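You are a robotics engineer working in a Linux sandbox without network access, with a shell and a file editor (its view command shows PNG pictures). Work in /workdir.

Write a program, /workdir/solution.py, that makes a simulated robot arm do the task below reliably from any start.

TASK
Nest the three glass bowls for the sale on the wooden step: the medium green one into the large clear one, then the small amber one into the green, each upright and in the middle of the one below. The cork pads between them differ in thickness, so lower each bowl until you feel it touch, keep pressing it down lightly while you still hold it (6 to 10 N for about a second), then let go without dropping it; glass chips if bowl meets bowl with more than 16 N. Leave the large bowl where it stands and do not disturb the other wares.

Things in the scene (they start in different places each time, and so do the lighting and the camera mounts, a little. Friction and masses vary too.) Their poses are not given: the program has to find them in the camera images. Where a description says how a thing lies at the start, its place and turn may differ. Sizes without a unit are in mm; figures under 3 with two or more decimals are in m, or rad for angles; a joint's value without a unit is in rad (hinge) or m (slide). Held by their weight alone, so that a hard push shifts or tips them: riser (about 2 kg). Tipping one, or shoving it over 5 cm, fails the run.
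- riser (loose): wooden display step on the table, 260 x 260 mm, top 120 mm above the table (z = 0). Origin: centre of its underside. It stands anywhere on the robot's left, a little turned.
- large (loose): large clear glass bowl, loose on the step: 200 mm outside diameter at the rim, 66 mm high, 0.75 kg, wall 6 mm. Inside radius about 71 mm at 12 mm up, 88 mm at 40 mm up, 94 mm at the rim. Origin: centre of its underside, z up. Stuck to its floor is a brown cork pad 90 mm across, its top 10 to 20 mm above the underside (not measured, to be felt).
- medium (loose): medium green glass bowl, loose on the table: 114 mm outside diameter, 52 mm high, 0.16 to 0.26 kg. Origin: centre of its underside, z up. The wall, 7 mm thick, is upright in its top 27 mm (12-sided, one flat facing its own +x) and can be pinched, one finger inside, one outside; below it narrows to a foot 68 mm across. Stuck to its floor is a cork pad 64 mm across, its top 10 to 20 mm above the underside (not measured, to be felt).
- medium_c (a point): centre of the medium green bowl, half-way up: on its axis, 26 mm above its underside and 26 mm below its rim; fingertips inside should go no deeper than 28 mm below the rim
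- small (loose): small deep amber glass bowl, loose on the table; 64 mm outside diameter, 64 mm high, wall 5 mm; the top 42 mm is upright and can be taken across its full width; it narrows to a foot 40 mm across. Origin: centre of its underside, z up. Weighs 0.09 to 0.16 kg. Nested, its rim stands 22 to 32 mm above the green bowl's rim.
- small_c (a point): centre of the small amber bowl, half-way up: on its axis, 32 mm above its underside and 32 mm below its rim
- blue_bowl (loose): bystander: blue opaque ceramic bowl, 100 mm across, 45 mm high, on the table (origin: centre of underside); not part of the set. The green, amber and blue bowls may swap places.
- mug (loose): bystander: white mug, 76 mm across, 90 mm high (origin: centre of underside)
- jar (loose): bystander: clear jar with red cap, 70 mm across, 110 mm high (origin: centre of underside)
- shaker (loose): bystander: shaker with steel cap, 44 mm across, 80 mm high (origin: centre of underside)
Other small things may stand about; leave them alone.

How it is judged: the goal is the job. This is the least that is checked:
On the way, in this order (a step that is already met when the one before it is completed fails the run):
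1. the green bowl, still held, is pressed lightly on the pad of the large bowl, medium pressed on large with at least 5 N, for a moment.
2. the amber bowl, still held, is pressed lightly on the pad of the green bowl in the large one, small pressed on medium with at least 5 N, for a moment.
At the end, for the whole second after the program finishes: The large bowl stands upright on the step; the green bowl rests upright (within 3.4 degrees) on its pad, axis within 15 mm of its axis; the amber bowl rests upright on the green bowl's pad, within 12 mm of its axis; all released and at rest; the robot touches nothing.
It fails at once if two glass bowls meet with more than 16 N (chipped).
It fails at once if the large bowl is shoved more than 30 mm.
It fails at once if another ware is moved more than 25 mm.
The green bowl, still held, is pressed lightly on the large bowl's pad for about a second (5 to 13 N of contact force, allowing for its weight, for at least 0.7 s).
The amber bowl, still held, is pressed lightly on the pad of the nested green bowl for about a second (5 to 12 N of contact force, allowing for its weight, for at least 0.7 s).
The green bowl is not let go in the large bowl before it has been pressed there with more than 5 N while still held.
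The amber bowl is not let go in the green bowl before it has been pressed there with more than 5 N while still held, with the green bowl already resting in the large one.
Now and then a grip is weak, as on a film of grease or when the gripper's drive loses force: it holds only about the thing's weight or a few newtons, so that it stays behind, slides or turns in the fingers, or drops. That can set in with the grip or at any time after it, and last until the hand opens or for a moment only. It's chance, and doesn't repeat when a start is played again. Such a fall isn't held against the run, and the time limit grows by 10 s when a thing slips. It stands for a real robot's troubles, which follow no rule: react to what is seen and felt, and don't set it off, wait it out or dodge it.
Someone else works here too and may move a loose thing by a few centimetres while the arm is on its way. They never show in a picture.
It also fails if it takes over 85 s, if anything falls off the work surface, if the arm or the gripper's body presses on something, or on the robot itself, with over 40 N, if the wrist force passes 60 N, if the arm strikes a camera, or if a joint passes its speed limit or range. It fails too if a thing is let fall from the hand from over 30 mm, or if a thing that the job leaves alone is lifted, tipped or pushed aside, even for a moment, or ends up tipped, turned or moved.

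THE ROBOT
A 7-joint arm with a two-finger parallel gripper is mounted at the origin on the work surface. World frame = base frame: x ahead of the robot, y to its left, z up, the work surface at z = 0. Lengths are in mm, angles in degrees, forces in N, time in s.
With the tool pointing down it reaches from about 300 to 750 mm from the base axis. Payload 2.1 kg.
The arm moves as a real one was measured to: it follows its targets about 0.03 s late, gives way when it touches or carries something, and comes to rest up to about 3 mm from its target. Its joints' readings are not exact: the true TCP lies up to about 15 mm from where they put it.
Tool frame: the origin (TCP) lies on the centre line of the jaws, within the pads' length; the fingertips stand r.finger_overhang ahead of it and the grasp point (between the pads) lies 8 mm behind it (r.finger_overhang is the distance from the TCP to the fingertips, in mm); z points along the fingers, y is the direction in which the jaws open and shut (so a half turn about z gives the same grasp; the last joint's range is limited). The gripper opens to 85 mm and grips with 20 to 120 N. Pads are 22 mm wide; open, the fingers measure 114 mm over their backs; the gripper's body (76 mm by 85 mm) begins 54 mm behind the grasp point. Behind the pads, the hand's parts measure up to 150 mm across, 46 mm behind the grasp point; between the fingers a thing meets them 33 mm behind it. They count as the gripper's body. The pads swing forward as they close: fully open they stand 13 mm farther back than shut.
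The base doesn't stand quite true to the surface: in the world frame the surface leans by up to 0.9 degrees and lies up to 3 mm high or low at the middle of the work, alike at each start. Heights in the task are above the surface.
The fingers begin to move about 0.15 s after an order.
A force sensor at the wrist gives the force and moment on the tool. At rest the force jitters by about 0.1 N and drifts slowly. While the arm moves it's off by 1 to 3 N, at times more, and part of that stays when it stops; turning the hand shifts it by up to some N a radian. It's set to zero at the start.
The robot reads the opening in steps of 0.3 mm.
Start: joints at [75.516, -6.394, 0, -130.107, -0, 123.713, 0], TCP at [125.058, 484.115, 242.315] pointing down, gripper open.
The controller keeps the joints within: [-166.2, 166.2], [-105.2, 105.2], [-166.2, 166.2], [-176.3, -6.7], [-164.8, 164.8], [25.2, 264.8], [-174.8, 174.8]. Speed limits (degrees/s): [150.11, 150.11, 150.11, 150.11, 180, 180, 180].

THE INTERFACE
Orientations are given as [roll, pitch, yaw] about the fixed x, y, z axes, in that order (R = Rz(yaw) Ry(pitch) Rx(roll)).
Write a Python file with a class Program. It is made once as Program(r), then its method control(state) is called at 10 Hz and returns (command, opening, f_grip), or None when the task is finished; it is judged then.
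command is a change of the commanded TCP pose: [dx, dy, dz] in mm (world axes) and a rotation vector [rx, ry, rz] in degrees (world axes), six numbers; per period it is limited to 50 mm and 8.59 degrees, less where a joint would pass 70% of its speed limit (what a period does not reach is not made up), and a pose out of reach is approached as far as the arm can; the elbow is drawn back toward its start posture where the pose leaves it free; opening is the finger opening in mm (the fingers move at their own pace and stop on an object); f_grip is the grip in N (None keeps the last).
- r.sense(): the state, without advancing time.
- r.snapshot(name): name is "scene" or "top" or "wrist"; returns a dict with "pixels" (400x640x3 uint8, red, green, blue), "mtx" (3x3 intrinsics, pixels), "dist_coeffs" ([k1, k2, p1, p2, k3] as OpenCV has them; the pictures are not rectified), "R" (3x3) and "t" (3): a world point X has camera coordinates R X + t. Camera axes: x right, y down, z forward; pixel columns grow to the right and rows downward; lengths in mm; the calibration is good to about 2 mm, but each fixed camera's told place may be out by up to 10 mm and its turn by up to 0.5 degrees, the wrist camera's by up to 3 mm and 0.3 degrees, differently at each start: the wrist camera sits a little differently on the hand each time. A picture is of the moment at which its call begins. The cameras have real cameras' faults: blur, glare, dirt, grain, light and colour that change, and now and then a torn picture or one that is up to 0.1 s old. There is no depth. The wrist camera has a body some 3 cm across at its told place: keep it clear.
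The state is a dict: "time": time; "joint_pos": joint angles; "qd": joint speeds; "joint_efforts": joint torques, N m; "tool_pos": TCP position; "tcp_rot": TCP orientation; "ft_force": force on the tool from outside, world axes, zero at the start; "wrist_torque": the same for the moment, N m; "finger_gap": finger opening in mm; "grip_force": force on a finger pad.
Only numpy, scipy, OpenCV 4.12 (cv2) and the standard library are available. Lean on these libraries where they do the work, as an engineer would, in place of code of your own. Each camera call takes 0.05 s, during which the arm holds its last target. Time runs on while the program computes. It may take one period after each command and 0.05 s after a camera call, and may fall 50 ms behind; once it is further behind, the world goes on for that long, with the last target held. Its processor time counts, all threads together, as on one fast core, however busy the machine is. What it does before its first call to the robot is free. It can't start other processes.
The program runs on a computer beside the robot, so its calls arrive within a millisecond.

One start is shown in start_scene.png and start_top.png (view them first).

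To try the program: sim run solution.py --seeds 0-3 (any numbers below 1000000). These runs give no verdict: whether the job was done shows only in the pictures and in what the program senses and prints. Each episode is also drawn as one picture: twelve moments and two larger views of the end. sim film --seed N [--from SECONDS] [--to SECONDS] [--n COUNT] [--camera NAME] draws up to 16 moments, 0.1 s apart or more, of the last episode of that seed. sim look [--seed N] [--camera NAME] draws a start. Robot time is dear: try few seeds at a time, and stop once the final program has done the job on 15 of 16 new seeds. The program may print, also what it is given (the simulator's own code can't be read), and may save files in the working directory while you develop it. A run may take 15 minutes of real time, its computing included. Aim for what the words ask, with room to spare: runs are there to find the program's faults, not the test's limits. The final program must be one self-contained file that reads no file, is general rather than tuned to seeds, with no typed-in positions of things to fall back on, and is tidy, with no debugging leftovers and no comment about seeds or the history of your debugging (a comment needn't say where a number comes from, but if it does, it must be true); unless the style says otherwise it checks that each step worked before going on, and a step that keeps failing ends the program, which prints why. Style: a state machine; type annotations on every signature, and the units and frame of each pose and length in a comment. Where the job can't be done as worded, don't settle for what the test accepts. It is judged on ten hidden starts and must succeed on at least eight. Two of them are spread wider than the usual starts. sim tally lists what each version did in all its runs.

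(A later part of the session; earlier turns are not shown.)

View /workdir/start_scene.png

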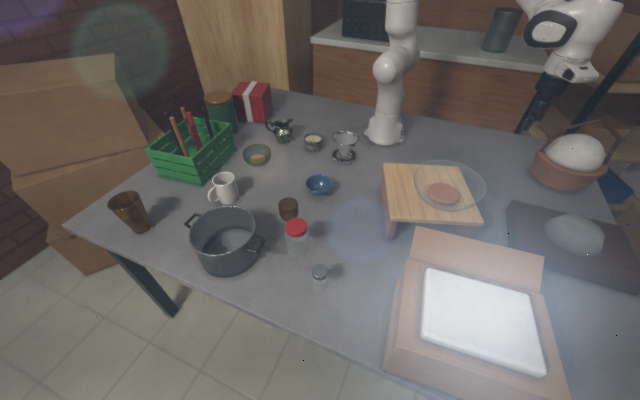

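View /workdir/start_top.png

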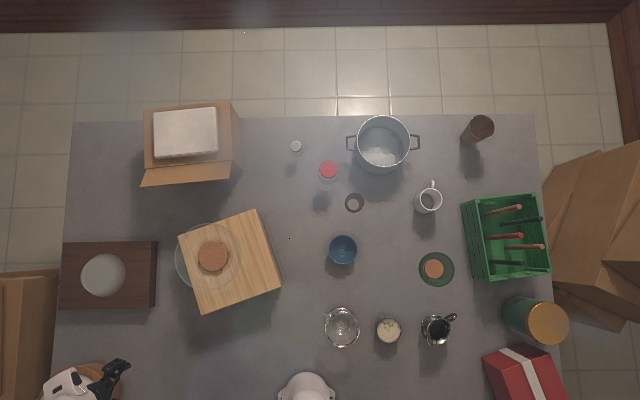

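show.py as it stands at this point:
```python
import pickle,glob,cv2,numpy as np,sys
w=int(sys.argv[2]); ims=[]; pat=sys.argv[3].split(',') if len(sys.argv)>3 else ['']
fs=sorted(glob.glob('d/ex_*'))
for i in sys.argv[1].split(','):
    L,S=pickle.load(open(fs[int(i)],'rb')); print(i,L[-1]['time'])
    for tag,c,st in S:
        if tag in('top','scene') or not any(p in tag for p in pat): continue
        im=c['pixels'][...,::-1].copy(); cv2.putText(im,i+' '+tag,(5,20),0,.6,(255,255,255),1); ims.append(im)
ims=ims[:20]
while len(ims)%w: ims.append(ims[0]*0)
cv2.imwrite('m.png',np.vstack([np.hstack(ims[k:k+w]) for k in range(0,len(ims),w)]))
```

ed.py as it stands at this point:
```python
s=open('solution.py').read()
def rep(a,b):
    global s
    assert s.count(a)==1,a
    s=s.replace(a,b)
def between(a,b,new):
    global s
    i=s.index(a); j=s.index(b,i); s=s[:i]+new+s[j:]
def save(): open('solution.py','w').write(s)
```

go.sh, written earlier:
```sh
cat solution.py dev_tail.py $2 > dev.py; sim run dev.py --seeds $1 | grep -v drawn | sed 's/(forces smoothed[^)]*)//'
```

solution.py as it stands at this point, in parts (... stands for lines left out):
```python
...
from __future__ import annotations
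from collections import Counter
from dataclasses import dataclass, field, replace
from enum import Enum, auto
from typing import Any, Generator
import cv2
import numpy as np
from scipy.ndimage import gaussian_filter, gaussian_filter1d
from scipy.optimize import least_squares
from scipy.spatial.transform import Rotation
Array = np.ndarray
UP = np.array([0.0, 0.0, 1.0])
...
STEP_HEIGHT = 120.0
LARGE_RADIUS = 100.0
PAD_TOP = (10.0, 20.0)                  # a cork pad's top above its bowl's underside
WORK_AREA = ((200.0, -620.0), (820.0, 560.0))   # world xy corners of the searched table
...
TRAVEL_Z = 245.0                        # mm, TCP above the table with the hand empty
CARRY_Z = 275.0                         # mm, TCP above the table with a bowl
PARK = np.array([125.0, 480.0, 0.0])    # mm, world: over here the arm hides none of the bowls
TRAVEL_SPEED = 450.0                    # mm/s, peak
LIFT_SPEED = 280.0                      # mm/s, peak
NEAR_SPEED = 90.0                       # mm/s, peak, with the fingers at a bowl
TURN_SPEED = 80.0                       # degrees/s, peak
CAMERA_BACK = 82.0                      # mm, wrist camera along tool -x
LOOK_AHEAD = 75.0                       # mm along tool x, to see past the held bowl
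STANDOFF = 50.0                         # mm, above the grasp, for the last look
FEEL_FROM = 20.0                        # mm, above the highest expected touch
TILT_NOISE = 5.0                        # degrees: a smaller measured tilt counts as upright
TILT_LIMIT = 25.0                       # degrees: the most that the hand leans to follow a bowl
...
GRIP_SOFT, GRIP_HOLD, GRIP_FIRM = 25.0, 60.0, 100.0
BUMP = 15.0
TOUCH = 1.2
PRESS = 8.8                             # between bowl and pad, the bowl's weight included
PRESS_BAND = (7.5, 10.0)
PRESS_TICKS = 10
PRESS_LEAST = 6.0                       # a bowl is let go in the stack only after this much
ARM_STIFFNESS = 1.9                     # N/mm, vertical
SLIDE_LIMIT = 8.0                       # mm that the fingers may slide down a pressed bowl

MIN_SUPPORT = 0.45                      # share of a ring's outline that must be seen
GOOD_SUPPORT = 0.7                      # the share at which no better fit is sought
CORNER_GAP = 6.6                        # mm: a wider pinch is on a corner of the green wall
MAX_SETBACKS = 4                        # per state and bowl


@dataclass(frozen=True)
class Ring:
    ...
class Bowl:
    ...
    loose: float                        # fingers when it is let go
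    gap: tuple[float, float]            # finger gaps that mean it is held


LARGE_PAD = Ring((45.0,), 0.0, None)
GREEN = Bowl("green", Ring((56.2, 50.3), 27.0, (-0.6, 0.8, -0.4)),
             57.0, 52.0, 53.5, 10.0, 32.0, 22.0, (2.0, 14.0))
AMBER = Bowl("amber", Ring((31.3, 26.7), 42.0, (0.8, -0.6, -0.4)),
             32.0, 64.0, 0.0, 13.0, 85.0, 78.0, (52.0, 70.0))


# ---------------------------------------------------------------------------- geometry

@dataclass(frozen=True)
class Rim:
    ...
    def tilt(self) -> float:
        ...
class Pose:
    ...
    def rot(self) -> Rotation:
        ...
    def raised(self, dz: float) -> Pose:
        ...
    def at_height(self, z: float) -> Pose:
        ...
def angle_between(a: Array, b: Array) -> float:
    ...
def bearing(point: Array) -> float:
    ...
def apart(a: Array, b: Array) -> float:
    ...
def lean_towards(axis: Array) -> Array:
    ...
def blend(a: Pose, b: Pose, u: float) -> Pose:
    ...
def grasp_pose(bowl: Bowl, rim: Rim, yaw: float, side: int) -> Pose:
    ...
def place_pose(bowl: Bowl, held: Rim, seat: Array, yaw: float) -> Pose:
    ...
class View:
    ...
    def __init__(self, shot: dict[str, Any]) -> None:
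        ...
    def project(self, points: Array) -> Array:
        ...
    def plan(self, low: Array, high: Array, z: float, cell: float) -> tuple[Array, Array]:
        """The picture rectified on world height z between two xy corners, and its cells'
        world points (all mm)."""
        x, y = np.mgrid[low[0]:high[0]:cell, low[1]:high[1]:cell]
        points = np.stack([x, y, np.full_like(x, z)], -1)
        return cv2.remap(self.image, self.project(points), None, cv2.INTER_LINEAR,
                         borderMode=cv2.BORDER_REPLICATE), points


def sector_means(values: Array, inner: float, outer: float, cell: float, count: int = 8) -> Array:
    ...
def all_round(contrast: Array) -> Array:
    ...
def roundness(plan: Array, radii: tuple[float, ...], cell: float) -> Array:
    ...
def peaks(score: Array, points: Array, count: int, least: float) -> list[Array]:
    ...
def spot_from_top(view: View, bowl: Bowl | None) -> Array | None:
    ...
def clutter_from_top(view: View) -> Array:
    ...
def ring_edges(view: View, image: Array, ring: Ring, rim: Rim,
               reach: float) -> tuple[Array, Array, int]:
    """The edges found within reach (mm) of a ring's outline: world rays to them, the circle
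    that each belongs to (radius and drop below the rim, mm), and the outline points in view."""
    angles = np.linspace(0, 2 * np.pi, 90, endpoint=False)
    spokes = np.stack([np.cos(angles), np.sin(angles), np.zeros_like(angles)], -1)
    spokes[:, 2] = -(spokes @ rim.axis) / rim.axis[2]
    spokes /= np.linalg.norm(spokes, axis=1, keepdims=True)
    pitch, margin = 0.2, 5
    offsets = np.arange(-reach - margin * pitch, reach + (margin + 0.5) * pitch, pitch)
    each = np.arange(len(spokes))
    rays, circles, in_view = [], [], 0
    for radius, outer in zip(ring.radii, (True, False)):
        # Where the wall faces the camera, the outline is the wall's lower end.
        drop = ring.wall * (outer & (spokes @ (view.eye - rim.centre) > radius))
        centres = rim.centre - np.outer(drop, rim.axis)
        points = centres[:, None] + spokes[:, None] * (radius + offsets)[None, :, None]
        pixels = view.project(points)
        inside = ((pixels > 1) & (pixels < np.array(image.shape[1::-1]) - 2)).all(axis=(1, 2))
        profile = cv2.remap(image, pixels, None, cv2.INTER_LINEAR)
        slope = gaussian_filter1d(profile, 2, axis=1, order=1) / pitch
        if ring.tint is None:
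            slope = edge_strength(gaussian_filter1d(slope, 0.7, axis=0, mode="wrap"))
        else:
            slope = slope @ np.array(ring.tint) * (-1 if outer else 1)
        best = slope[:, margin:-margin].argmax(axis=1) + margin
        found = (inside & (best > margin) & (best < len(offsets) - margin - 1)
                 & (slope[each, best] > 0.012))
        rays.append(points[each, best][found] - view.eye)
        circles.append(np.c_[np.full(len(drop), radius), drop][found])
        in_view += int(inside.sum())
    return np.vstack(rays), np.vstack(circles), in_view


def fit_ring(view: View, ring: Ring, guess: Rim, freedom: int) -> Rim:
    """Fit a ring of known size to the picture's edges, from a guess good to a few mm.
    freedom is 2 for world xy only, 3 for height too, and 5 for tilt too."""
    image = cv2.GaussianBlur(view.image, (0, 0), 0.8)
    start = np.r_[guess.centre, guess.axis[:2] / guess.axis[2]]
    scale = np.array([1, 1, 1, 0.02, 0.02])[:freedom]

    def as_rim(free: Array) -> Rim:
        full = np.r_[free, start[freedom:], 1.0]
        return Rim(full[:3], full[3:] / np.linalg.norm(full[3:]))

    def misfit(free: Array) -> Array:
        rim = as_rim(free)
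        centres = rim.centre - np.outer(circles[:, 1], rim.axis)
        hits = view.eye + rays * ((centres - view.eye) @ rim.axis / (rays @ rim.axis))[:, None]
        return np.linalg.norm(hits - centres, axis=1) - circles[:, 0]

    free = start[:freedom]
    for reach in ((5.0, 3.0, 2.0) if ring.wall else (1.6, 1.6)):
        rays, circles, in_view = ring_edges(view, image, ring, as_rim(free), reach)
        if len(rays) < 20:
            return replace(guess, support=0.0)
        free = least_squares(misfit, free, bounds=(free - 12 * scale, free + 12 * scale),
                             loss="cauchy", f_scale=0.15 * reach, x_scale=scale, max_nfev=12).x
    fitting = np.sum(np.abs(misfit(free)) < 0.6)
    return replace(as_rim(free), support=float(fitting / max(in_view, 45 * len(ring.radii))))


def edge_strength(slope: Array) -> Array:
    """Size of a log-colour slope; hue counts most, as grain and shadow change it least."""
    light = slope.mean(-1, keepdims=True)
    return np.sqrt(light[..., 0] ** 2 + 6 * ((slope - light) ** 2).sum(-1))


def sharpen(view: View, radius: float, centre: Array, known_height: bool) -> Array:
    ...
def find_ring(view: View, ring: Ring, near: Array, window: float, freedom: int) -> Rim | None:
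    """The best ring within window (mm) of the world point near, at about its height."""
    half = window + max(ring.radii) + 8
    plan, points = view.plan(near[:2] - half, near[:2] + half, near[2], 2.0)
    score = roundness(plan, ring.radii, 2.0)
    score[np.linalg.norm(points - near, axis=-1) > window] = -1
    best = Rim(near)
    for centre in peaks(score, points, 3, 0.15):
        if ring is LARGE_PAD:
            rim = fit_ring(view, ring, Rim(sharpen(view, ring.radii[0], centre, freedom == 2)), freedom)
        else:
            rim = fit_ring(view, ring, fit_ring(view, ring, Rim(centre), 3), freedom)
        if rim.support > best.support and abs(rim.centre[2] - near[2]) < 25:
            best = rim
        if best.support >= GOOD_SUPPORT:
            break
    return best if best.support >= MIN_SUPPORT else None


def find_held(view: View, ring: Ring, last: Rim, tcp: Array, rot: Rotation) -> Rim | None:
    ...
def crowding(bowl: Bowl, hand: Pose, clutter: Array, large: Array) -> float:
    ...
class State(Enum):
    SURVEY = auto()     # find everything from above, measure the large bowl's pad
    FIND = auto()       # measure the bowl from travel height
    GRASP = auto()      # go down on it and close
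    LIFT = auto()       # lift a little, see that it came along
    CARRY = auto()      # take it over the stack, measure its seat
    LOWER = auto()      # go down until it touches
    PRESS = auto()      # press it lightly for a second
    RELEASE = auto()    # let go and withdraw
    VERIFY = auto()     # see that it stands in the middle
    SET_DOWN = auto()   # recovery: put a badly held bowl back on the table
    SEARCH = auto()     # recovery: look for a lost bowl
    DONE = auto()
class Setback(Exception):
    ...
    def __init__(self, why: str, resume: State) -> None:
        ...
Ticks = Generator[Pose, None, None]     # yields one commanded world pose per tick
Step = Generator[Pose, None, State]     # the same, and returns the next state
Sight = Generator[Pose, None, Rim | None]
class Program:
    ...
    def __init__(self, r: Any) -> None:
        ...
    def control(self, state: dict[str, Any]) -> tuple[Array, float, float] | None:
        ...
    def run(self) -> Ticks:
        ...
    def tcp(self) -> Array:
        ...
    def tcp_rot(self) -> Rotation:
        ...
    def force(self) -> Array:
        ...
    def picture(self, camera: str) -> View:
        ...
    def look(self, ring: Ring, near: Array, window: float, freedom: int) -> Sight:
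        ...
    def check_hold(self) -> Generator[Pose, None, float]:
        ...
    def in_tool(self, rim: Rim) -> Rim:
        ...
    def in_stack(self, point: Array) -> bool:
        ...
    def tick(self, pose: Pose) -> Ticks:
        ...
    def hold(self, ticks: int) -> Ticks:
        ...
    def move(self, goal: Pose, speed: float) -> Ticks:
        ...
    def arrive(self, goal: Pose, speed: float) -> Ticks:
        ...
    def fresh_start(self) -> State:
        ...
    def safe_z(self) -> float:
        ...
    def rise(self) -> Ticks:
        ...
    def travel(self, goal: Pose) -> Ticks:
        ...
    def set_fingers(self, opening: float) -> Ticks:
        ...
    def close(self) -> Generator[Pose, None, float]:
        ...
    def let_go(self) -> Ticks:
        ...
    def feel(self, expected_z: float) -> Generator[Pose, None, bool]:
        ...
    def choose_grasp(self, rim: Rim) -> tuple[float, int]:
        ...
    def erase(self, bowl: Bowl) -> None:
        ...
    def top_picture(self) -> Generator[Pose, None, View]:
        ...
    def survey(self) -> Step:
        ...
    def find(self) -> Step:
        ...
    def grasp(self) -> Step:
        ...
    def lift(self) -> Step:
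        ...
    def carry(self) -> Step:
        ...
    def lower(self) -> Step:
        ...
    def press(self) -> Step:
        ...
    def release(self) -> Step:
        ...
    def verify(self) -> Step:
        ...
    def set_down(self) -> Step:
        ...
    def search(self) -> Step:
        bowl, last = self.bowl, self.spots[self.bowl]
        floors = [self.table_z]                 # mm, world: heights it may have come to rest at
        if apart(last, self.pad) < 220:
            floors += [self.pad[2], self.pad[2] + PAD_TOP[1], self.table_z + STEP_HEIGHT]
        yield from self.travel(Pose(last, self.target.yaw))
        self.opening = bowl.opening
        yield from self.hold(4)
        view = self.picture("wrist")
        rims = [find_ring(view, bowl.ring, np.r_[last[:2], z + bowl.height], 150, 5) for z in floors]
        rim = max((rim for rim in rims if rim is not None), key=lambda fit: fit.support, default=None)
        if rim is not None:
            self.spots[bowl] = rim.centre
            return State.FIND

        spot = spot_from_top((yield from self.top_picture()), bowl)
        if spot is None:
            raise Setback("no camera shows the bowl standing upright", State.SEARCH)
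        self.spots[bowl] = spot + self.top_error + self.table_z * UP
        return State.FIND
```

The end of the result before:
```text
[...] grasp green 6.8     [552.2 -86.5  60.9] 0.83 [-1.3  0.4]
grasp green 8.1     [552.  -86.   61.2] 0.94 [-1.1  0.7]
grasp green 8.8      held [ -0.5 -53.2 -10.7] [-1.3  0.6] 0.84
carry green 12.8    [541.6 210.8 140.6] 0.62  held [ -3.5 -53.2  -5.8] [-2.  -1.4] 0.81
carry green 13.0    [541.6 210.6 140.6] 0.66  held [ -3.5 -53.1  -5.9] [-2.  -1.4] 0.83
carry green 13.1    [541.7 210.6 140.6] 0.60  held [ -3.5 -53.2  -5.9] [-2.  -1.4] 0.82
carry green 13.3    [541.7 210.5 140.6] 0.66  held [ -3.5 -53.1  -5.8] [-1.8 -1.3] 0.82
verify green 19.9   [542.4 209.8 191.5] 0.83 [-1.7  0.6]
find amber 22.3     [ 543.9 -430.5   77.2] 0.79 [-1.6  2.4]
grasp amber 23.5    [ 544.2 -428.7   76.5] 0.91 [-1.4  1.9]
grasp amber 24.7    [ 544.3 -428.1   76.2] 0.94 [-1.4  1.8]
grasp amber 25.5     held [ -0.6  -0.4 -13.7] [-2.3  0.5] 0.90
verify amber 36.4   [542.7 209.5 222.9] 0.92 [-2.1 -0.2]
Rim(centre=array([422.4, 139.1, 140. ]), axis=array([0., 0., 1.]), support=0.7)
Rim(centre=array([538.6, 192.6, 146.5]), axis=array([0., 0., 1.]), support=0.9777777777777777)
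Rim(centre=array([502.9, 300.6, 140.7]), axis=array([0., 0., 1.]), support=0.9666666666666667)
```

```bash
cd /workdir; sed -i 's/(31.3, 26.7)/(31.6, 27.0)/' solution.py; sh go.sh 2; sh go.sh 21-25
```

```text
seed 2: ran (38.92 s, 0.17 s of it while the program computed)
  peaks : {'wrist_N': 8.83, 'joint_speed': 0.42}; upsets: ['medium was moved 19 mm at 5.1 s']
  printed:
    21.2 s: the green bowl is nested, 1.7 mm off centre, tilted 1.6 degrees
    37.6 s: the amber bowl is nested, 1.1 mm off centre, tilted 1.4 degrees
    Both bowls are nested.
    survey@0.0 (1.00 z147) find@2.7 (0.98 z61) grasp@4.7 (0.77 z62) (0.86 z62) (0.94 z62) (0.93 z62) (h0.87 d1.1) [gap 6.4 tw -10 -1 c[ -0.4 -53.4  -9.8] t1.7] lift@10.9 (h0.89 d0.4) carry@11.6 (0.93 z147) (h0.85 d0.0) lower@14.8 (h0.85 d0.1) [touch +0.1] press@17.9 release@19.4 [w 3.3] verify@20.4 (0.91 z198) find@21.2 (0.86 z69) grasp@23.3 (0.92 z69) (0.93 z69) (h0.93 d1.7) [gap 62.7 tw 30 -1 c[ -0.1  -0.9 -12.3] t1.8] lift@26.6 (h0.93 d0.0) carry@27.4 (1.00 z198) (h0.94 d0.1) lower@31.2 (h0.95 d0.1) [touch -2.3] press@34.4 release@35.8 [w 1.7] verify@36.8 (0.77 z228)
1 run
seed 21: ran (36.27 s, 0.22 s of it while the program computed)
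  peaks : {'wrist_N': 7.62, 'joint_speed': 0.35}
  printed:
    19.7 s: the green bowl is nested, 0.7 mm off centre, tilted 1.4 degrees
    34.9 s: the amber bowl is nested, 0.5 mm off centre, tilted 1.9 degrees
    Both bowls are nested.
    survey@0.0 (0.96 z139) find@2.6 (0.95 z60) grasp@5.3 (0.82 z60) (0.88 z60) (h0.81 d2.0) [gap 5.6 tw 15 1 c[  0.9  52.2 -10.5] t1.5] lift@8.6 (h0.70 d0.7) carry@9.4 (0.82 z139) (h0.87 d0.5) lower@13.4 (h0.89 d0.0) [touch +0.5] press@16.5 release@17.9 [w 2.9] verify@18.9 (0.92 z191) find@19.7 (0.86 z73) grasp@21.5 (0.95 z74) (0.88 z74) (h0.88 d1.2) [gap 61.9 tw 30 -1 c[ -0.3  -0.6 -12.6] t2.0] lift@24.9 (h0.88 d0.1) carry@25.6 (1.00 z190) (h0.77 d0.6) lower@28.5 (h0.87 d0.7) [touch -1.8] press@31.7 release@33.1 [w 1.8] verify@34.1 (0.84 z221)
seed 22: ran (38.26 s, 0.51 s of it while the program computed)
  peaks : {'wrist_N': 8.36, 'joint_speed': 0.44}
  printed:
    20.2 s: the green bowl is nested, 0.3 mm off centre, tilted 1.7 degrees
    36.9 s: the amber bowl is nested, 0.5 mm off centre, tilted 1.7 degrees
    Both bowls are nested.
    survey@0.0 (0.98 z143) find@2.8 (0.93 z60) grasp@5.4 (0.79 z61) (0.86 z61) (h0.71 d5.0) [gap 5.6 tw 36 1 c[  4.1  51.7 -10.3] t1.0] lift@8.8 (h0.72 d0.9) carry@9.6 (0.91 z143) (h0.80 d0.7) lower@13.8 (h0.82 d0.2) [touch -0.6] press@17.0 release@18.4 [w 2.9] verify@19.4 (0.90 z194) find@20.2 (0.84 z67) grasp@22.2 (0.94 z68) (0.92 z68) (h0.88 d1.6) [gap 61.0 tw -0 -1 c[  0.6  -0.8 -12.5] t2.0] lift@25.6 (h0.87 d0.0) carry@26.3 (1.00 z193) (h0.80 d0.1) lower@29.8 (h0.78 d0.3) [touch -7.8] press@33.7 release@35.1 [w 2.0] verify@36.1 (0.87 z217)
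seed 23: ran (36.0 s, 0.25 s of it while the program computed)
  peaks : {'wrist_N': 7.98, 'joint_speed': 0.35}; upsets: ['medium was moved 27 mm at 3.7 s']
  printed:
    19.3 s: the green bowl is nested, 2.1 mm off centre, tilted 1.8 degrees
    34.6 s: the amber bowl is nested, 1.0 mm off centre, tilted 2.1 degrees
    Both bowls are nested.
    survey@0.0 (0.98 z147) find@2.2 (0.98 z61) grasp@4.9 (0.84 z61) (0.95 z62) (h0.82 d2.8) [gap 6.2 tw 5 -1 c[ -2.5 -53.3 -10.7] t1.7] lift@8.6 (h0.82 d0.3) carry@9.3 (0.90 z147) (h0.84 d0.3) lower@13.0 (h0.85 d0.1) [touch +0.2] press@16.1 release@17.5 [w 3.1] verify@18.5 (0.91 z199) find@19.3 (0.87 z74) grasp@21.1 (0.92 z75) (0.95 z75) (h0.88 d1.4) [gap 61.3 tw 30 -1 c[ -0.5  -0.8 -13.1] t2.2] lift@24.5 (h0.88 d0.1) carry@25.2 (1.00 z199) (h0.90 d0.4) lower@28.2 (h0.88 d0.1) [touch -2.5] press@31.6 release@32.9 [w 1.4] verify@33.9 (0.93 z228)
seed 24: ran (38.46 s, 0.46 s of it while the program computed)
  peaks : {'wrist_N': 7.92, 'joint_speed': 0.39}; upsets: ['medium was moved 35 mm at 3.5 s']
  printed:
    20.7 s: the green bowl is nested, 0.2 mm off centre, tilted 1.6 degrees
    37.1 s: the amber bowl is nested, 1.3 mm off centre, tilted 2.0 degrees
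    Both bowls are nested.
    survey@0.0 (0.89 z141) find@2.3 (0.95 z59) grasp@4.4 (0.82 z59) (0.94 z59) (0.93 z59) (h0.81 d2.0) [gap 5.6 tw 10 1 c[-1.7 54.4 -9.4] t1.5] lift@10.1 (h0.84 d0.5) carry@10.9 (0.70 z141) (h0.82 d0.5) lower@14.3 (h0.84 d0.4) [touch -0.3] press@17.5 release@18.9 [w 3.3] verify@19.9 (0.84 z193) find@20.7 (0.82 z68) grasp@22.8 (0.91 z68) (0.97 z68) (h0.93 d1.5) [gap 61.9 tw -30 -1 c[  0.7   1.9 -12.8] t2.0] lift@26.3 (h0.91 d0.1) carry@27.0 (1.00 z191) (h0.88 d0.1) lower@30.3 (h0.91 d0.2) [touch -5.3] press@33.9 release@35.3 [w 1.8] verify@36.3 (0.94 z218)
seed 25: ran (39.18 s, 0.28 s of it while the program computed)
  peaks : {'wrist_N': 8.12, 'joint_speed': 0.43}
  printed:
    21.8 s: the green bowl is nested, 0.6 mm off centre, tilted 1.8 degrees
    37.8 s: the amber bowl is nested, 0.9 mm off centre, tilted 1.8 degrees
    Both bowls are nested.
    survey@0.0 (0.91 z144) find@2.8 (0.98 z61) grasp@5.2 (0.81 z61) (0.95 z61) (0.95 z61) (h0.87 d2.1) [gap 5.3 tw -52 -1 c[  1.4 -50.9  -9.1] t0.9] lift@10.7 (h0.84 d0.9) carry@11.5 (0.69 z144) (h0.83 d0.1) lower@15.4 (h0.85 d0.1) [touch -0.1] press@18.6 release@20.0 [w 2.9] verify@21.0 (0.92 z196) find@21.8 (0.89 z74) grasp@23.8 (0.96 z74) (0.97 z74) (h0.93 d0.6) [gap 62.4 tw 40 -1 c[  0.1   1.4 -12.6] t1.9] lift@27.2 (h0.93 d0.1) carry@27.9 (0.99 z196) (h0.90 d0.2) lower@31.4 (h0.90 d0.1) [touch -2.5] press@34.7 release@36.0 [w 1.3] verify@37.0 (0.92 z225)
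5 run
```

```bash
cd /workdir; cat > mkinj.py <<'E'
import sys
kind,bowl,state,delay=sys.argv[1:5]
open('inj.py','w').write(f'''
def _inj(s,c):
    if 'n' not in s.inj and s.cur=='{state}' and s.bowl.name=='{bowl}' and s.sensed['time']>s.t0+{delay}:
        s.inj['n']=0; print('INJECT',s.sensed['time'],s.tcp)
    if 'n' in s.inj:
        s.inj['n']+=1
        if '{kind}'=='drop' and s.inj['n']<=3: return c[0],(16 if s.bowl is GREEN else 70),c[2]
    return c
Program.inject=_inj
if '{kind}'=='give':
    _pp=_P.press
    def _press(s):
        if s.bowl.name=='{bowl}' and 'g' not in s.inj:
            s.inj['g']=1
            if {delay}>0: yield from _pp(s); s.pressed=False
            raise Setback('INJECTED give',State.RELEASE if {delay}>0 else State.SET_DOWN)
        return (yield from _pp(s))
    _P.press=_press
''')
E
t(){ python3 mkinj.py $2 $3 $4 $5; echo "== $*"; sh go.sh $1 inj.py; }
t 27 drop green lift 0.05; t 28 drop green carry 1.9; t 29 drop amber carry 2.0; t 30 give green none 0
```

```text
== 27 drop green lift 0.05
seed 27: ran (45.43 s, 0.42 s of it while the program computed)
  peaks : {'wrist_N': 8.5, 'joint_speed': 0.44}; upsets: ['medium was moved 32 mm at 4.3 s']
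  printed:
    INJECT 11.4083 [ 466.2 -386.8   50.1]
    12.0 s, LIFT, green: weak grip: 60 N, and the bowl shifted 14.0 mm in the fingers
    28.0 s: the green bowl is nested, 1.8 mm off centre, tilted 1.0 degrees
    44.1 s: the amber bowl is nested, 0.6 mm off centre, tilted 1.8 degrees
    Both bowls are nested.
    survey@0.0 (1.00 z140) find@2.3 (0.99 z60) grasp@5.3 (0.74 z60) (0.95 z60) (0.93 z60) (h0.80 d4.2) [gap 6.4 tw 30 1 c[ -2.6  50.5 -10.7] t1.1] lift@11.3 (h0.66 d14.0) set_down@12.0 grasp@13.5 (0.77 z60) (0.91 z60) (h0.77 d5.0) [gap 5.9 tw 26 1 c[ -3.3  50.4 -10.3] t1.2] lift@16.5 (h0.77 d0.3) carry@17.2 (0.89 z140) (h0.77 d0.4) lower@21.7 (h0.77 d0.4) [touch +0.3] press@24.8 release@26.2 [w 2.3] verify@27.2 (0.86 z192) find@28.0 (0.90 z70) grasp@30.2 (0.97 z71) (0.99 z71) (h0.96 d2.8) [gap 61.0 tw -10 -1 c[ -0.   -2.1 -13.3] t2.1] lift@33.5 (h0.95 d0.1) carry@34.3 (1.00 z191) (h0.89 d0.2) lower@37.9 (h0.90 d0.4) [touch -0.1] press@40.9 release@42.3 [w 1.9] verify@43.3 (0.95 z223)
1 run
== 28 drop green carry 1.9
seed 28: ran (45.38 s, 0.73 s of it while the program computed)
  peaks : {'wrist_N': 8.01, 'joint_speed': 0.48}
  printed:
    INJECT 10.6333 [591.2 -72.2 280.4]
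    11.2 s, CARRY, green: the bowl slipped out of the fingers
    26.2 s: the green bowl is nested, 1.3 mm off centre, tilted 1.4 degrees
    44.1 s: the amber bowl is nested, 3.0 mm off centre, tilted 2.8 degrees
    Both bowls are nested.
    survey@0.0 (0.97 z144) find@2.3 (0.94 z58) grasp@4.6 (0.76 z59) (0.90 z58) (h0.81 d3.0) [gap 5.9 tw 44 -1 c[ -2.7 -51.5 -11.2] t0.6] lift@7.9 (h0.80 d0.2) carry@8.7 search@11.2 find@12.3 (0.90 z179) grasp@14.1 (0.79 z179) (0.96 z179) (h0.89 d2.5) [gap 5.6 tw 72 -1 c[ -1.  -51.7 -11.6] t0.5] lift@17.1 (h0.85 d0.1) carry@17.9 (0.89 z144) (h0.85 d0.2) lower@20.1 (h0.83 d0.1) [touch +0.4] press@23.1 release@24.4 [w 2.4] verify@25.4 (0.87 z196) find@26.2 (0.85 z71) grasp@28.7 (0.90 z71) (0.94 z71) (h0.89 d1.2) [gap 61.3 tw -70 -1 c[  0.7   1.2 -12.5] t1.7] lift@32.0 (h0.89 d0.1) carry@32.8 (0.96 z196) (h0.78 d0.3) lower@36.4 (h0.67 d0.3) [touch -8.4] press@40.5 release@41.8 [w 1.5] verify@42.8 (0.63 z224)
1 run
== 29 drop amber carry 2.0
seed 29: ran (65.58 s, 2.42 s of it while the program computed)
  peaks : {'wrist_N': 7.12, 'joint_speed': 0.41}
  printed:
    7.3 s, GRASP, green: the bowl is not between the fingers
    25.0 s: the green bowl is nested, 1.2 mm off centre, tilted 1.8 degrees
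    INJECT 34.025 [ 599.7 -137.6  284.7]
    34.6 s, CARRY, amber: the bowl slipped out of the fingers
    46.6 s, GRASP, amber: the fingers closed to 0.0 mm
    53.3 s, GRASP, amber: the fingers closed to 0.0 mm
    60.0 s, GRASP, amber: the fingers closed to 0.0 mm
    64.3 s, GRASP, amber: the bowl is not between the fingers
    Stopped: GRASP keeps failing: the bowl is not between the fingers
    survey@0.0 (0.97 z143) find@2.1 (0.88 z60) grasp@4.4 (0.78 z60) (none) find@7.3 (0.88 z60) grasp@8.7 (0.83 z61) (0.84 z61) (0.76 z60) (h0.77 d1.0) [gap 6.7 tw -10 -1 c[ -0.9 -53.4 -10.2] t1.5] lift@14.3 (h0.74 d0.2) carry@15.0 (0.80 z143) (h0.73 d0.3) lower@18.6 (h0.72 d0.1) [touch -0.6] press@21.8 release@23.2 [w 2.4] verify@24.2 (0.81 z194) find@25.0 (0.82 z74) grasp@27.6 (0.82 z75) (0.88 z74) (h0.88 d1.0) [gap 62.4 tw -30 -1 c[  0.6  -0.6 -12.9] t2.1] lift@31.2 (h0.84 d0.1) carry@32.0 search@34.6 find@36.0 (0.64 z207) grasp@38.5 (0.62 z202) (0.62 z200) (0.64 z198) (0.63 z176) find@46.6 (0.63 z206) grasp@48.1 (0.65 z202) (0.46 z188) find@53.3 (0.66 z207) grasp@54.8 (0.65 z202) (0.45 z184) find@60.0 (0.64 z207) grasp@61.5 (0.65 z203) (none)
1 run
== 30 give green none 0
seed 30: ran (51.35 s, 0.25 s of it while the program computed)
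  peaks : {'wrist_N': 8.04, 'joint_speed': 0.38}
  printed:
    14.2 s, PRESS, green: INJECTED give
    33.6 s: the green bowl is nested, 0.4 mm off centre, tilted 1.2 degrees
    50.0 s: the amber bowl is nested, 0.3 mm off centre, tilted 2.0 degrees
    Both bowls are nested.
    survey@0.0 (0.96 z140) find@2.5 (0.98 z59) grasp@4.1 (0.84 z60) (0.85 z60) (h0.77 d2.3) [gap 6.2 tw -5 1 c[ -1.2  52.3 -11. ] t1.7] lift@7.5 (h0.78 d0.3) carry@8.2 (0.92 z140) (h0.85 d0.4) lower@11.1 (h0.80 d0.1) [touch +0.7] press@14.2 set_down@14.2 grasp@20.7 (0.84 z60) (0.89 z60) (h0.78 d1.9) [gap 6.4 tw 5 1 c[-0.7 52.4 -9.9] t1.2] lift@23.7 (h0.80 d0.7) carry@24.4 (0.92 z140) (h0.85 d0.5) lower@27.4 (h0.76 d0.4) [touch +0.6] press@30.4 release@31.9 [w 2.6] verify@32.9 (0.86 z192) find@33.6 (0.88 z70) grasp@35.8 (0.94 z70) (0.95 z70) (h0.92 d1.2) [gap 61.9 tw -0 -1 c[  0.4  -0.3 -13.4] t2.0] lift@39.1 (h0.91 d0.1) carry@39.9 (1.00 z191) (h0.79 d0.5) lower@43.3 (h0.84 d0.3) [touch -4.7] press@46.8 release@48.2 [w 1.6] verify@49.2 (0.85 z219)
1 run
```

```bash
cd /workdir; python3 show.py " -2,-3" 4 "grasp green 7,search,find amber 3,grasp amber 3,grasp amber 4,find green 14,verify green 26"; ls -t pics | head -5
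```

View /workdir/m.png

```text
 -2 64.275
-3 44.0833
film_20_30.png
film_19_29.png
film_18_28.png
film_17_27.png
film_16_25.png
```

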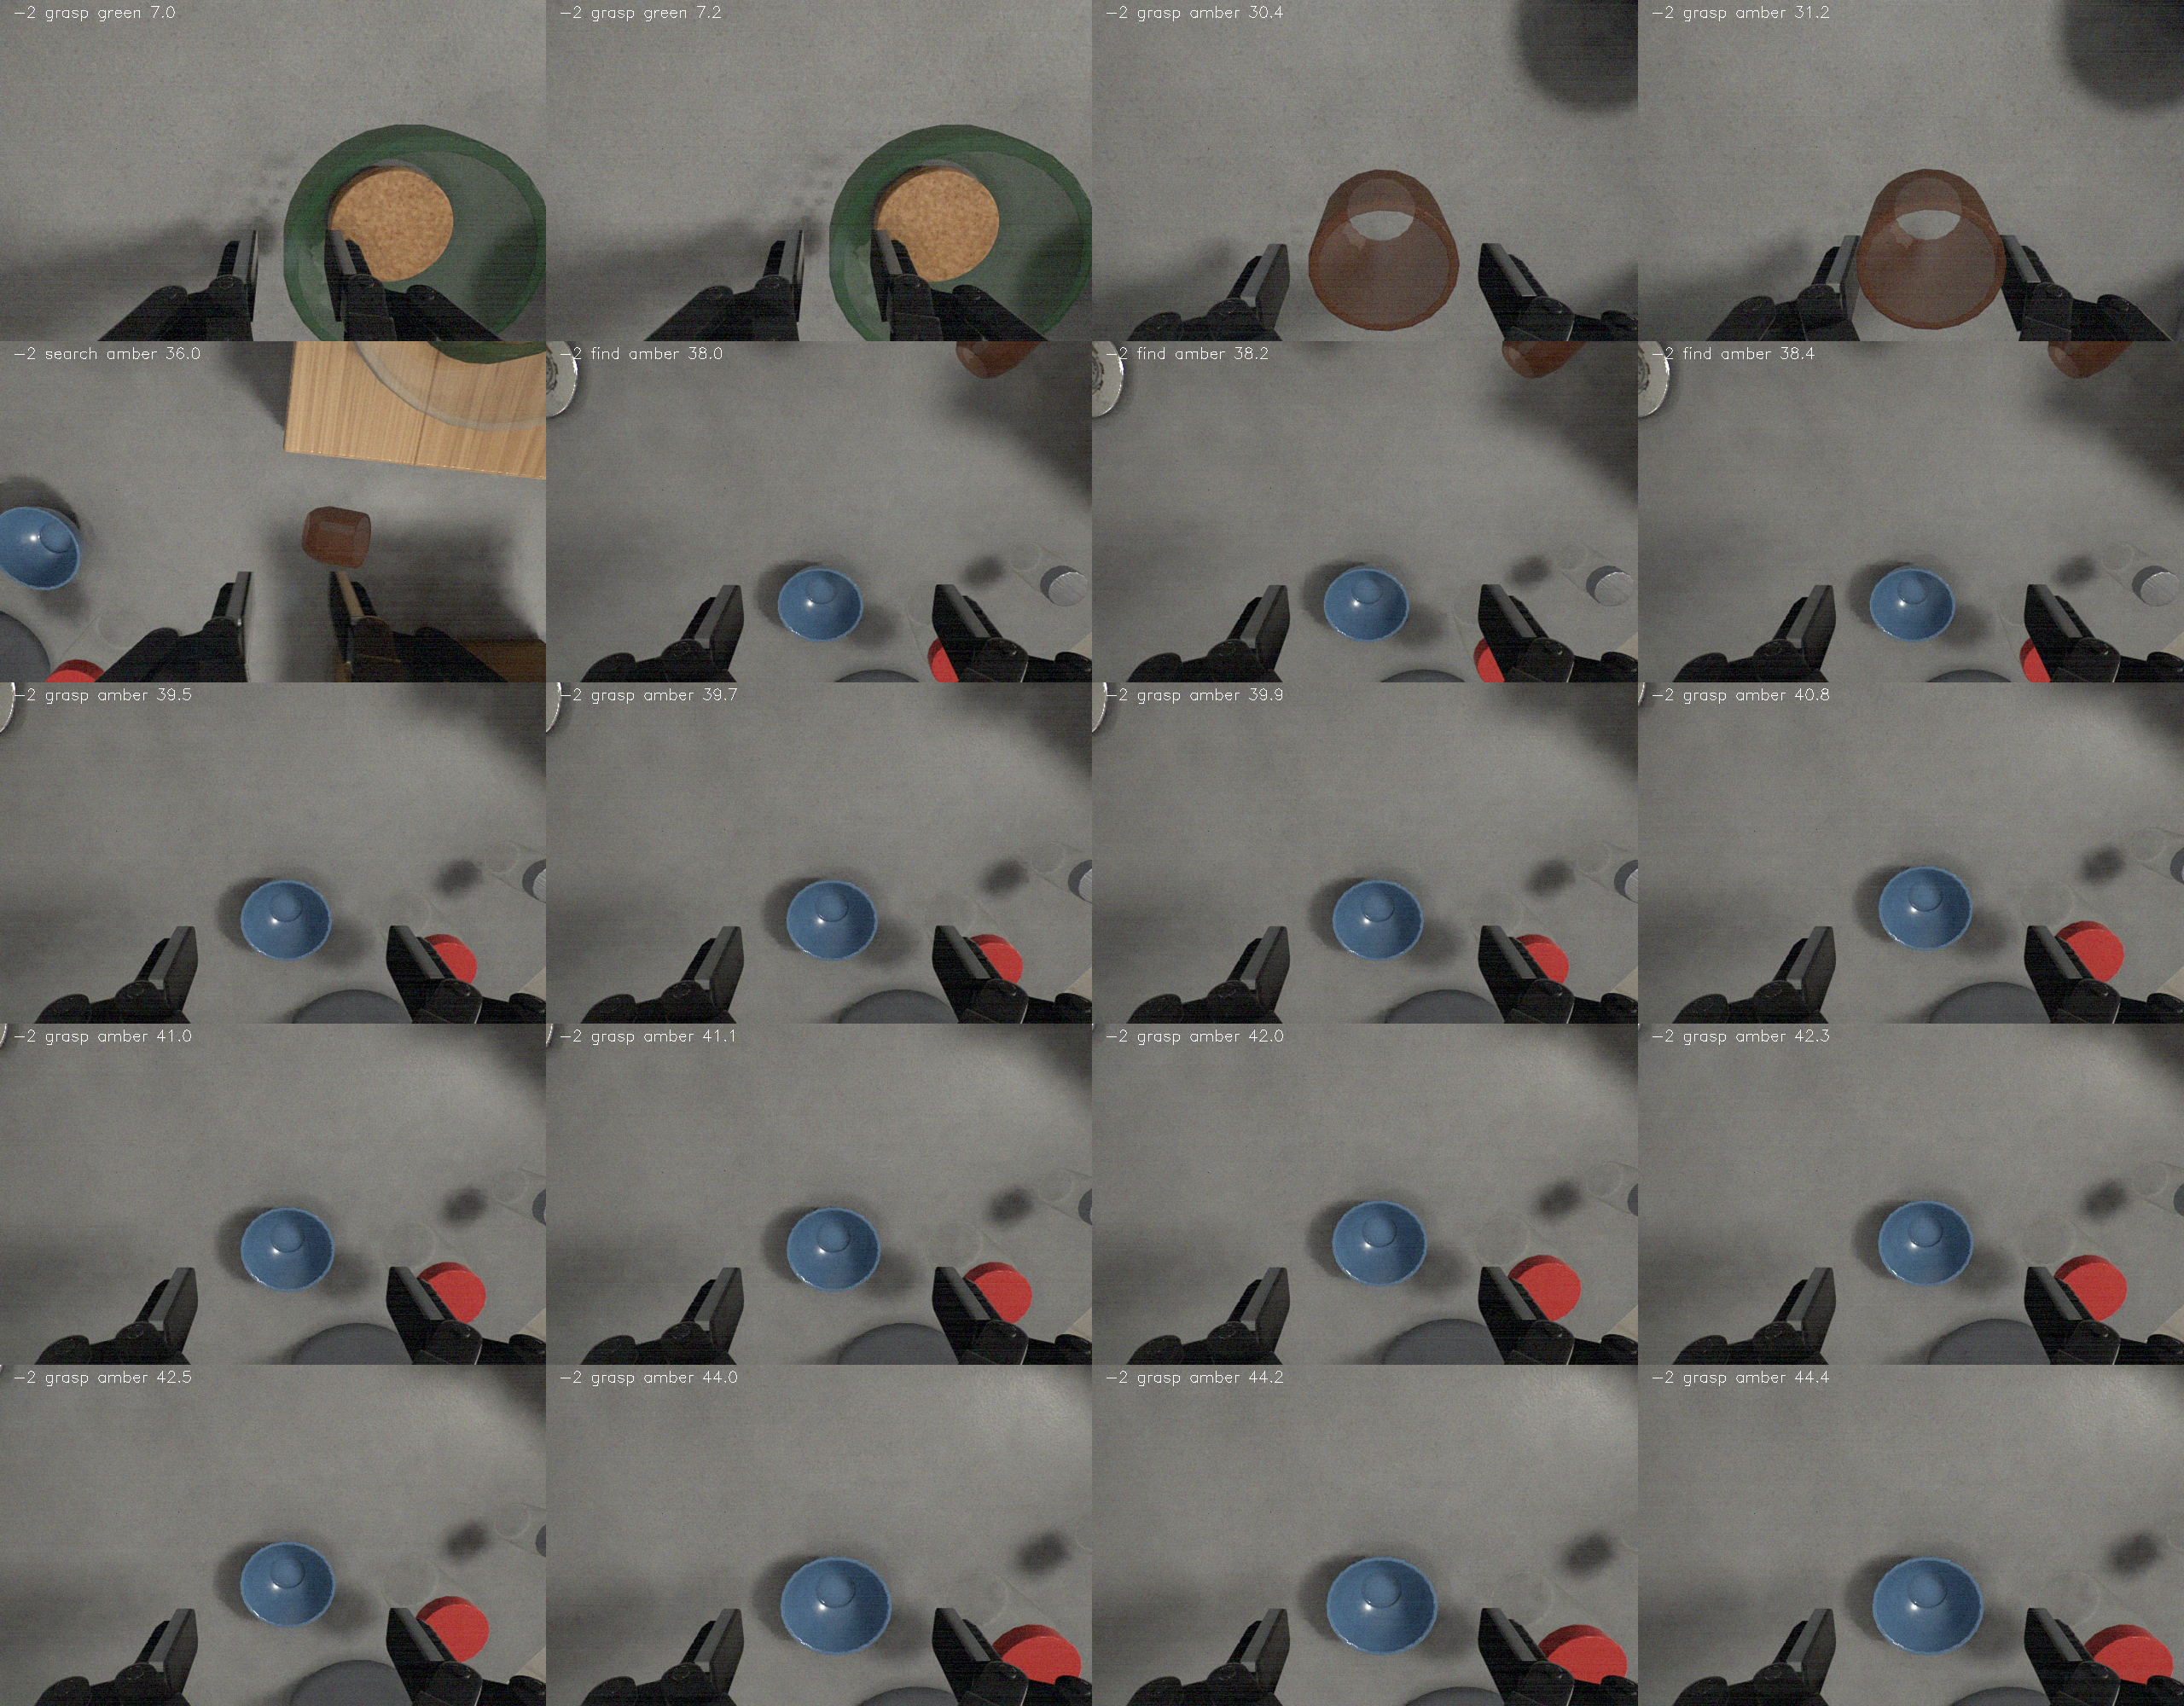

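```bash
cd /workdir; python3 - <<'E'
import ed; from ed import *
rep('''        points = np.stack([x, y, np.full_like(x, z)], -1)
        return cv2.remap(self.image, self''','''        points = np.stack([x, y, np.full_like(x, z)], -1)
        pixels_per_cell = self.mtx[0, 0] * cell / (self.eye[2] - z)
        image = cv2.GaussianBlur(self.image, (0, 0), 0.3 * pixels_per_cell)
        return cv2.remap(image, self''')
rep('''               reach: float) -> tuple[Array, Array, int]:''','''               reach: float) -> tuple[Array, Array, list[int]]:''')
rep('and the outline points in view."""','and each edge\'s points in view."""')
rep('rays, circles, in_view = [], [], 0','rays, circles, in_view = [], [], []')
rep('in_view += int(inside.sum())','in_view.append(int(inside.sum()))')
between('    fitting = np.sum','def edge_strength','''    fitting = circles[np.abs(misfit(free)) < 0.6, 0]
    support = min(np.sum(fitting == radius) / max(count, 45)
                  for radius, count in zip(ring.radii, in_view))
    return replace(as_rim(free), support=float(support))


''')
rep('''    for centre in peaks(score, points, 3, 0.15):''','''    for centre in peaks(score, points, 3, 0.15) + [near]:''')
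rep('''        yield from self.travel(Pose(last, self.target.yaw))
        self.opening = bowl.opening
        yield from self.hold(4)
''','''        yield from self.travel(Pose(last, self.target.yaw))
        yield from self.set_fingers(bowl.opening)
''')
rep("# share of a ring's outline that must be seen","# share of each edge of a ring that must be seen")
save()
E
cat > t12.py <<'E'
from solution import *
import solution,pickle,glob,collections
solution.MIN_SUPPORT=0.0
D=collections.defaultdict(list); F=[]
for f in sorted(glob.glob('d/ex_*'))[4:]:
    L,S=pickle.load(open(f,'rb'))
    for tag,c,st in S:
        if tag=='top': continue
        k,b,t=tag.split(); 
        if k in('survey','search'): continue
        v=View(c); B=GREEN if b=='green' else AMBER; p=st['tool_pos']; R=Rotation.from_euler('xyz',st['tcp_rot'],degrees=True)
        if st['grip_force']>5:
            r=max([find_held(v,B.ring,Rim(np.array([0,s*B.pinch_radius,-B.depth]),-UP),p,R) or Rim(p) for s in((1,-1) if B is GREEN else (1,))],key=lambda r:r.support); k='held'
        else:
            z=B.height+8 if k!='verify' else p[2]-80
            r=find_ring(v,B.ring,np.r_[p[:2],z],90,5)
            if k=='find':
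                for zz in(70,150,200):
                    o=find_ring(v,(AMBER if B is GREEN else GREEN).ring,np.r_[p[:2],zz],150,5)
                    if o: F.append((round(o.support,2),b,zz,round(o.centre[2])))
        D[k,b].append(round(r.support,2) if r else 0)
for k,v in D.items(): print(k,len(v),sorted(v)[:22])
print(sorted(F)[::-1][:30])
E
python3 t12.py
```

```text
('find', 'green') 16 [0.14, 0.73, 0.78, 0.89, 0.89, 0.89, 0.91, 0.92, 0.94, 0.96, 0.96, 0.96, 0.97, 0.98, 0.98, 1.0]
('grasp', 'green') 46 [0.07, 0.17, 0.26, 0.38, 0.54, 0.68, 0.71, 0.72, 0.72, 0.73, 0.73, 0.73, 0.73, 0.74, 0.76, 0.76, 0.77, 0.77, 0.77, 0.78, 0.79, 0.8]
('held', 'green') 94 [0.57, 0.62, 0.63, 0.66, 0.66, 0.67, 0.67, 0.68, 0.68, 0.68, 0.69, 0.69, 0.69, 0.69, 0.7, 0.7, 0.71, 0.71, 0.71, 0.71, 0.71, 0.71]
('verify', 'green') 13 [0.74, 0.76, 0.8, 0.82, 0.82, 0.84, 0.86, 0.88, 0.89, 0.9, 0.9, 0.9, 0.91]
('find', 'amber') 25 [0.1, 0.12, 0.16, 0.17, 0.19, 0.21, 0.21, 0.22, 0.23, 0.26, 0.31, 0.31, 0.61, 0.62, 0.63, 0.68, 0.7, 0.73, 0.73, 0.73, 0.74, 0.77]
('grasp', 'amber') 56 [0.18, 0.19, 0.21, 0.21, 0.22, 0.22, 0.22, 0.23, 0.23, 0.23, 0.23, 0.23, 0.24, 0.24, 0.24, 0.24, 0.24, 0.24, 0.24, 0.26, 0.26, 0.27]
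('held', 'amber') 62 [0.67, 0.68, 0.68, 0.68, 0.71, 0.72, 0.73, 0.73, 0.74, 0.76, 0.76, 0.76, 0.77, 0.77, 0.77, 0.77, 0.78, 0.78, 0.78, 0.81, 0.81, 0.81]
('verify', 'amber') 14 [0.46, 0.48, 0.5, 0.67, 0.67, 0.7, 0.73, 0.8, 0.87, 0.88, 0.89, 0.89, 0.91, 0.93]
[(0.63, 'green', 70, 75), (0.46, 'green', 70, 80), (0.39, 'green', 200, 206), (0.39, 'green', 70, 56), (0.37, 'green', 200, 204), (0.37, 'green', 200, 176), (0.36, 'green', 70, 50), (0.34, 'green', 70, 49), (0.33, 'green', 150, 147), (0.33, 'green', 70, 59), (0.32, 'green', 200, 205), (0.32, 'green', 70, 50), (0.3, 'green', 200, 199), (0.3, 'amber', 200, 207), (0.29, 'amber', 200, 225), (0.28, 'green', 150, 137), (0.28, 'amber', 200, 201), (0.27, 'green', 150, 139), (0.27, 'green', 70, 50), (0.27, 'amber', 200, 203), (0.27, 'amber', 200, 194), (0.26, 'green', 200, 190), (0.26, 'green', 150, 149), (0.26, 'amber', 150, 159), (0.26, 'amber', 150, 158), (0.24, 'green', 150, 160), (0.24, 'amber', 200, 209), (0.24, 'amber', 200, 208), (0.24, 'amber', 200, 206), (0.24, 'amber', 200, 200)]
```

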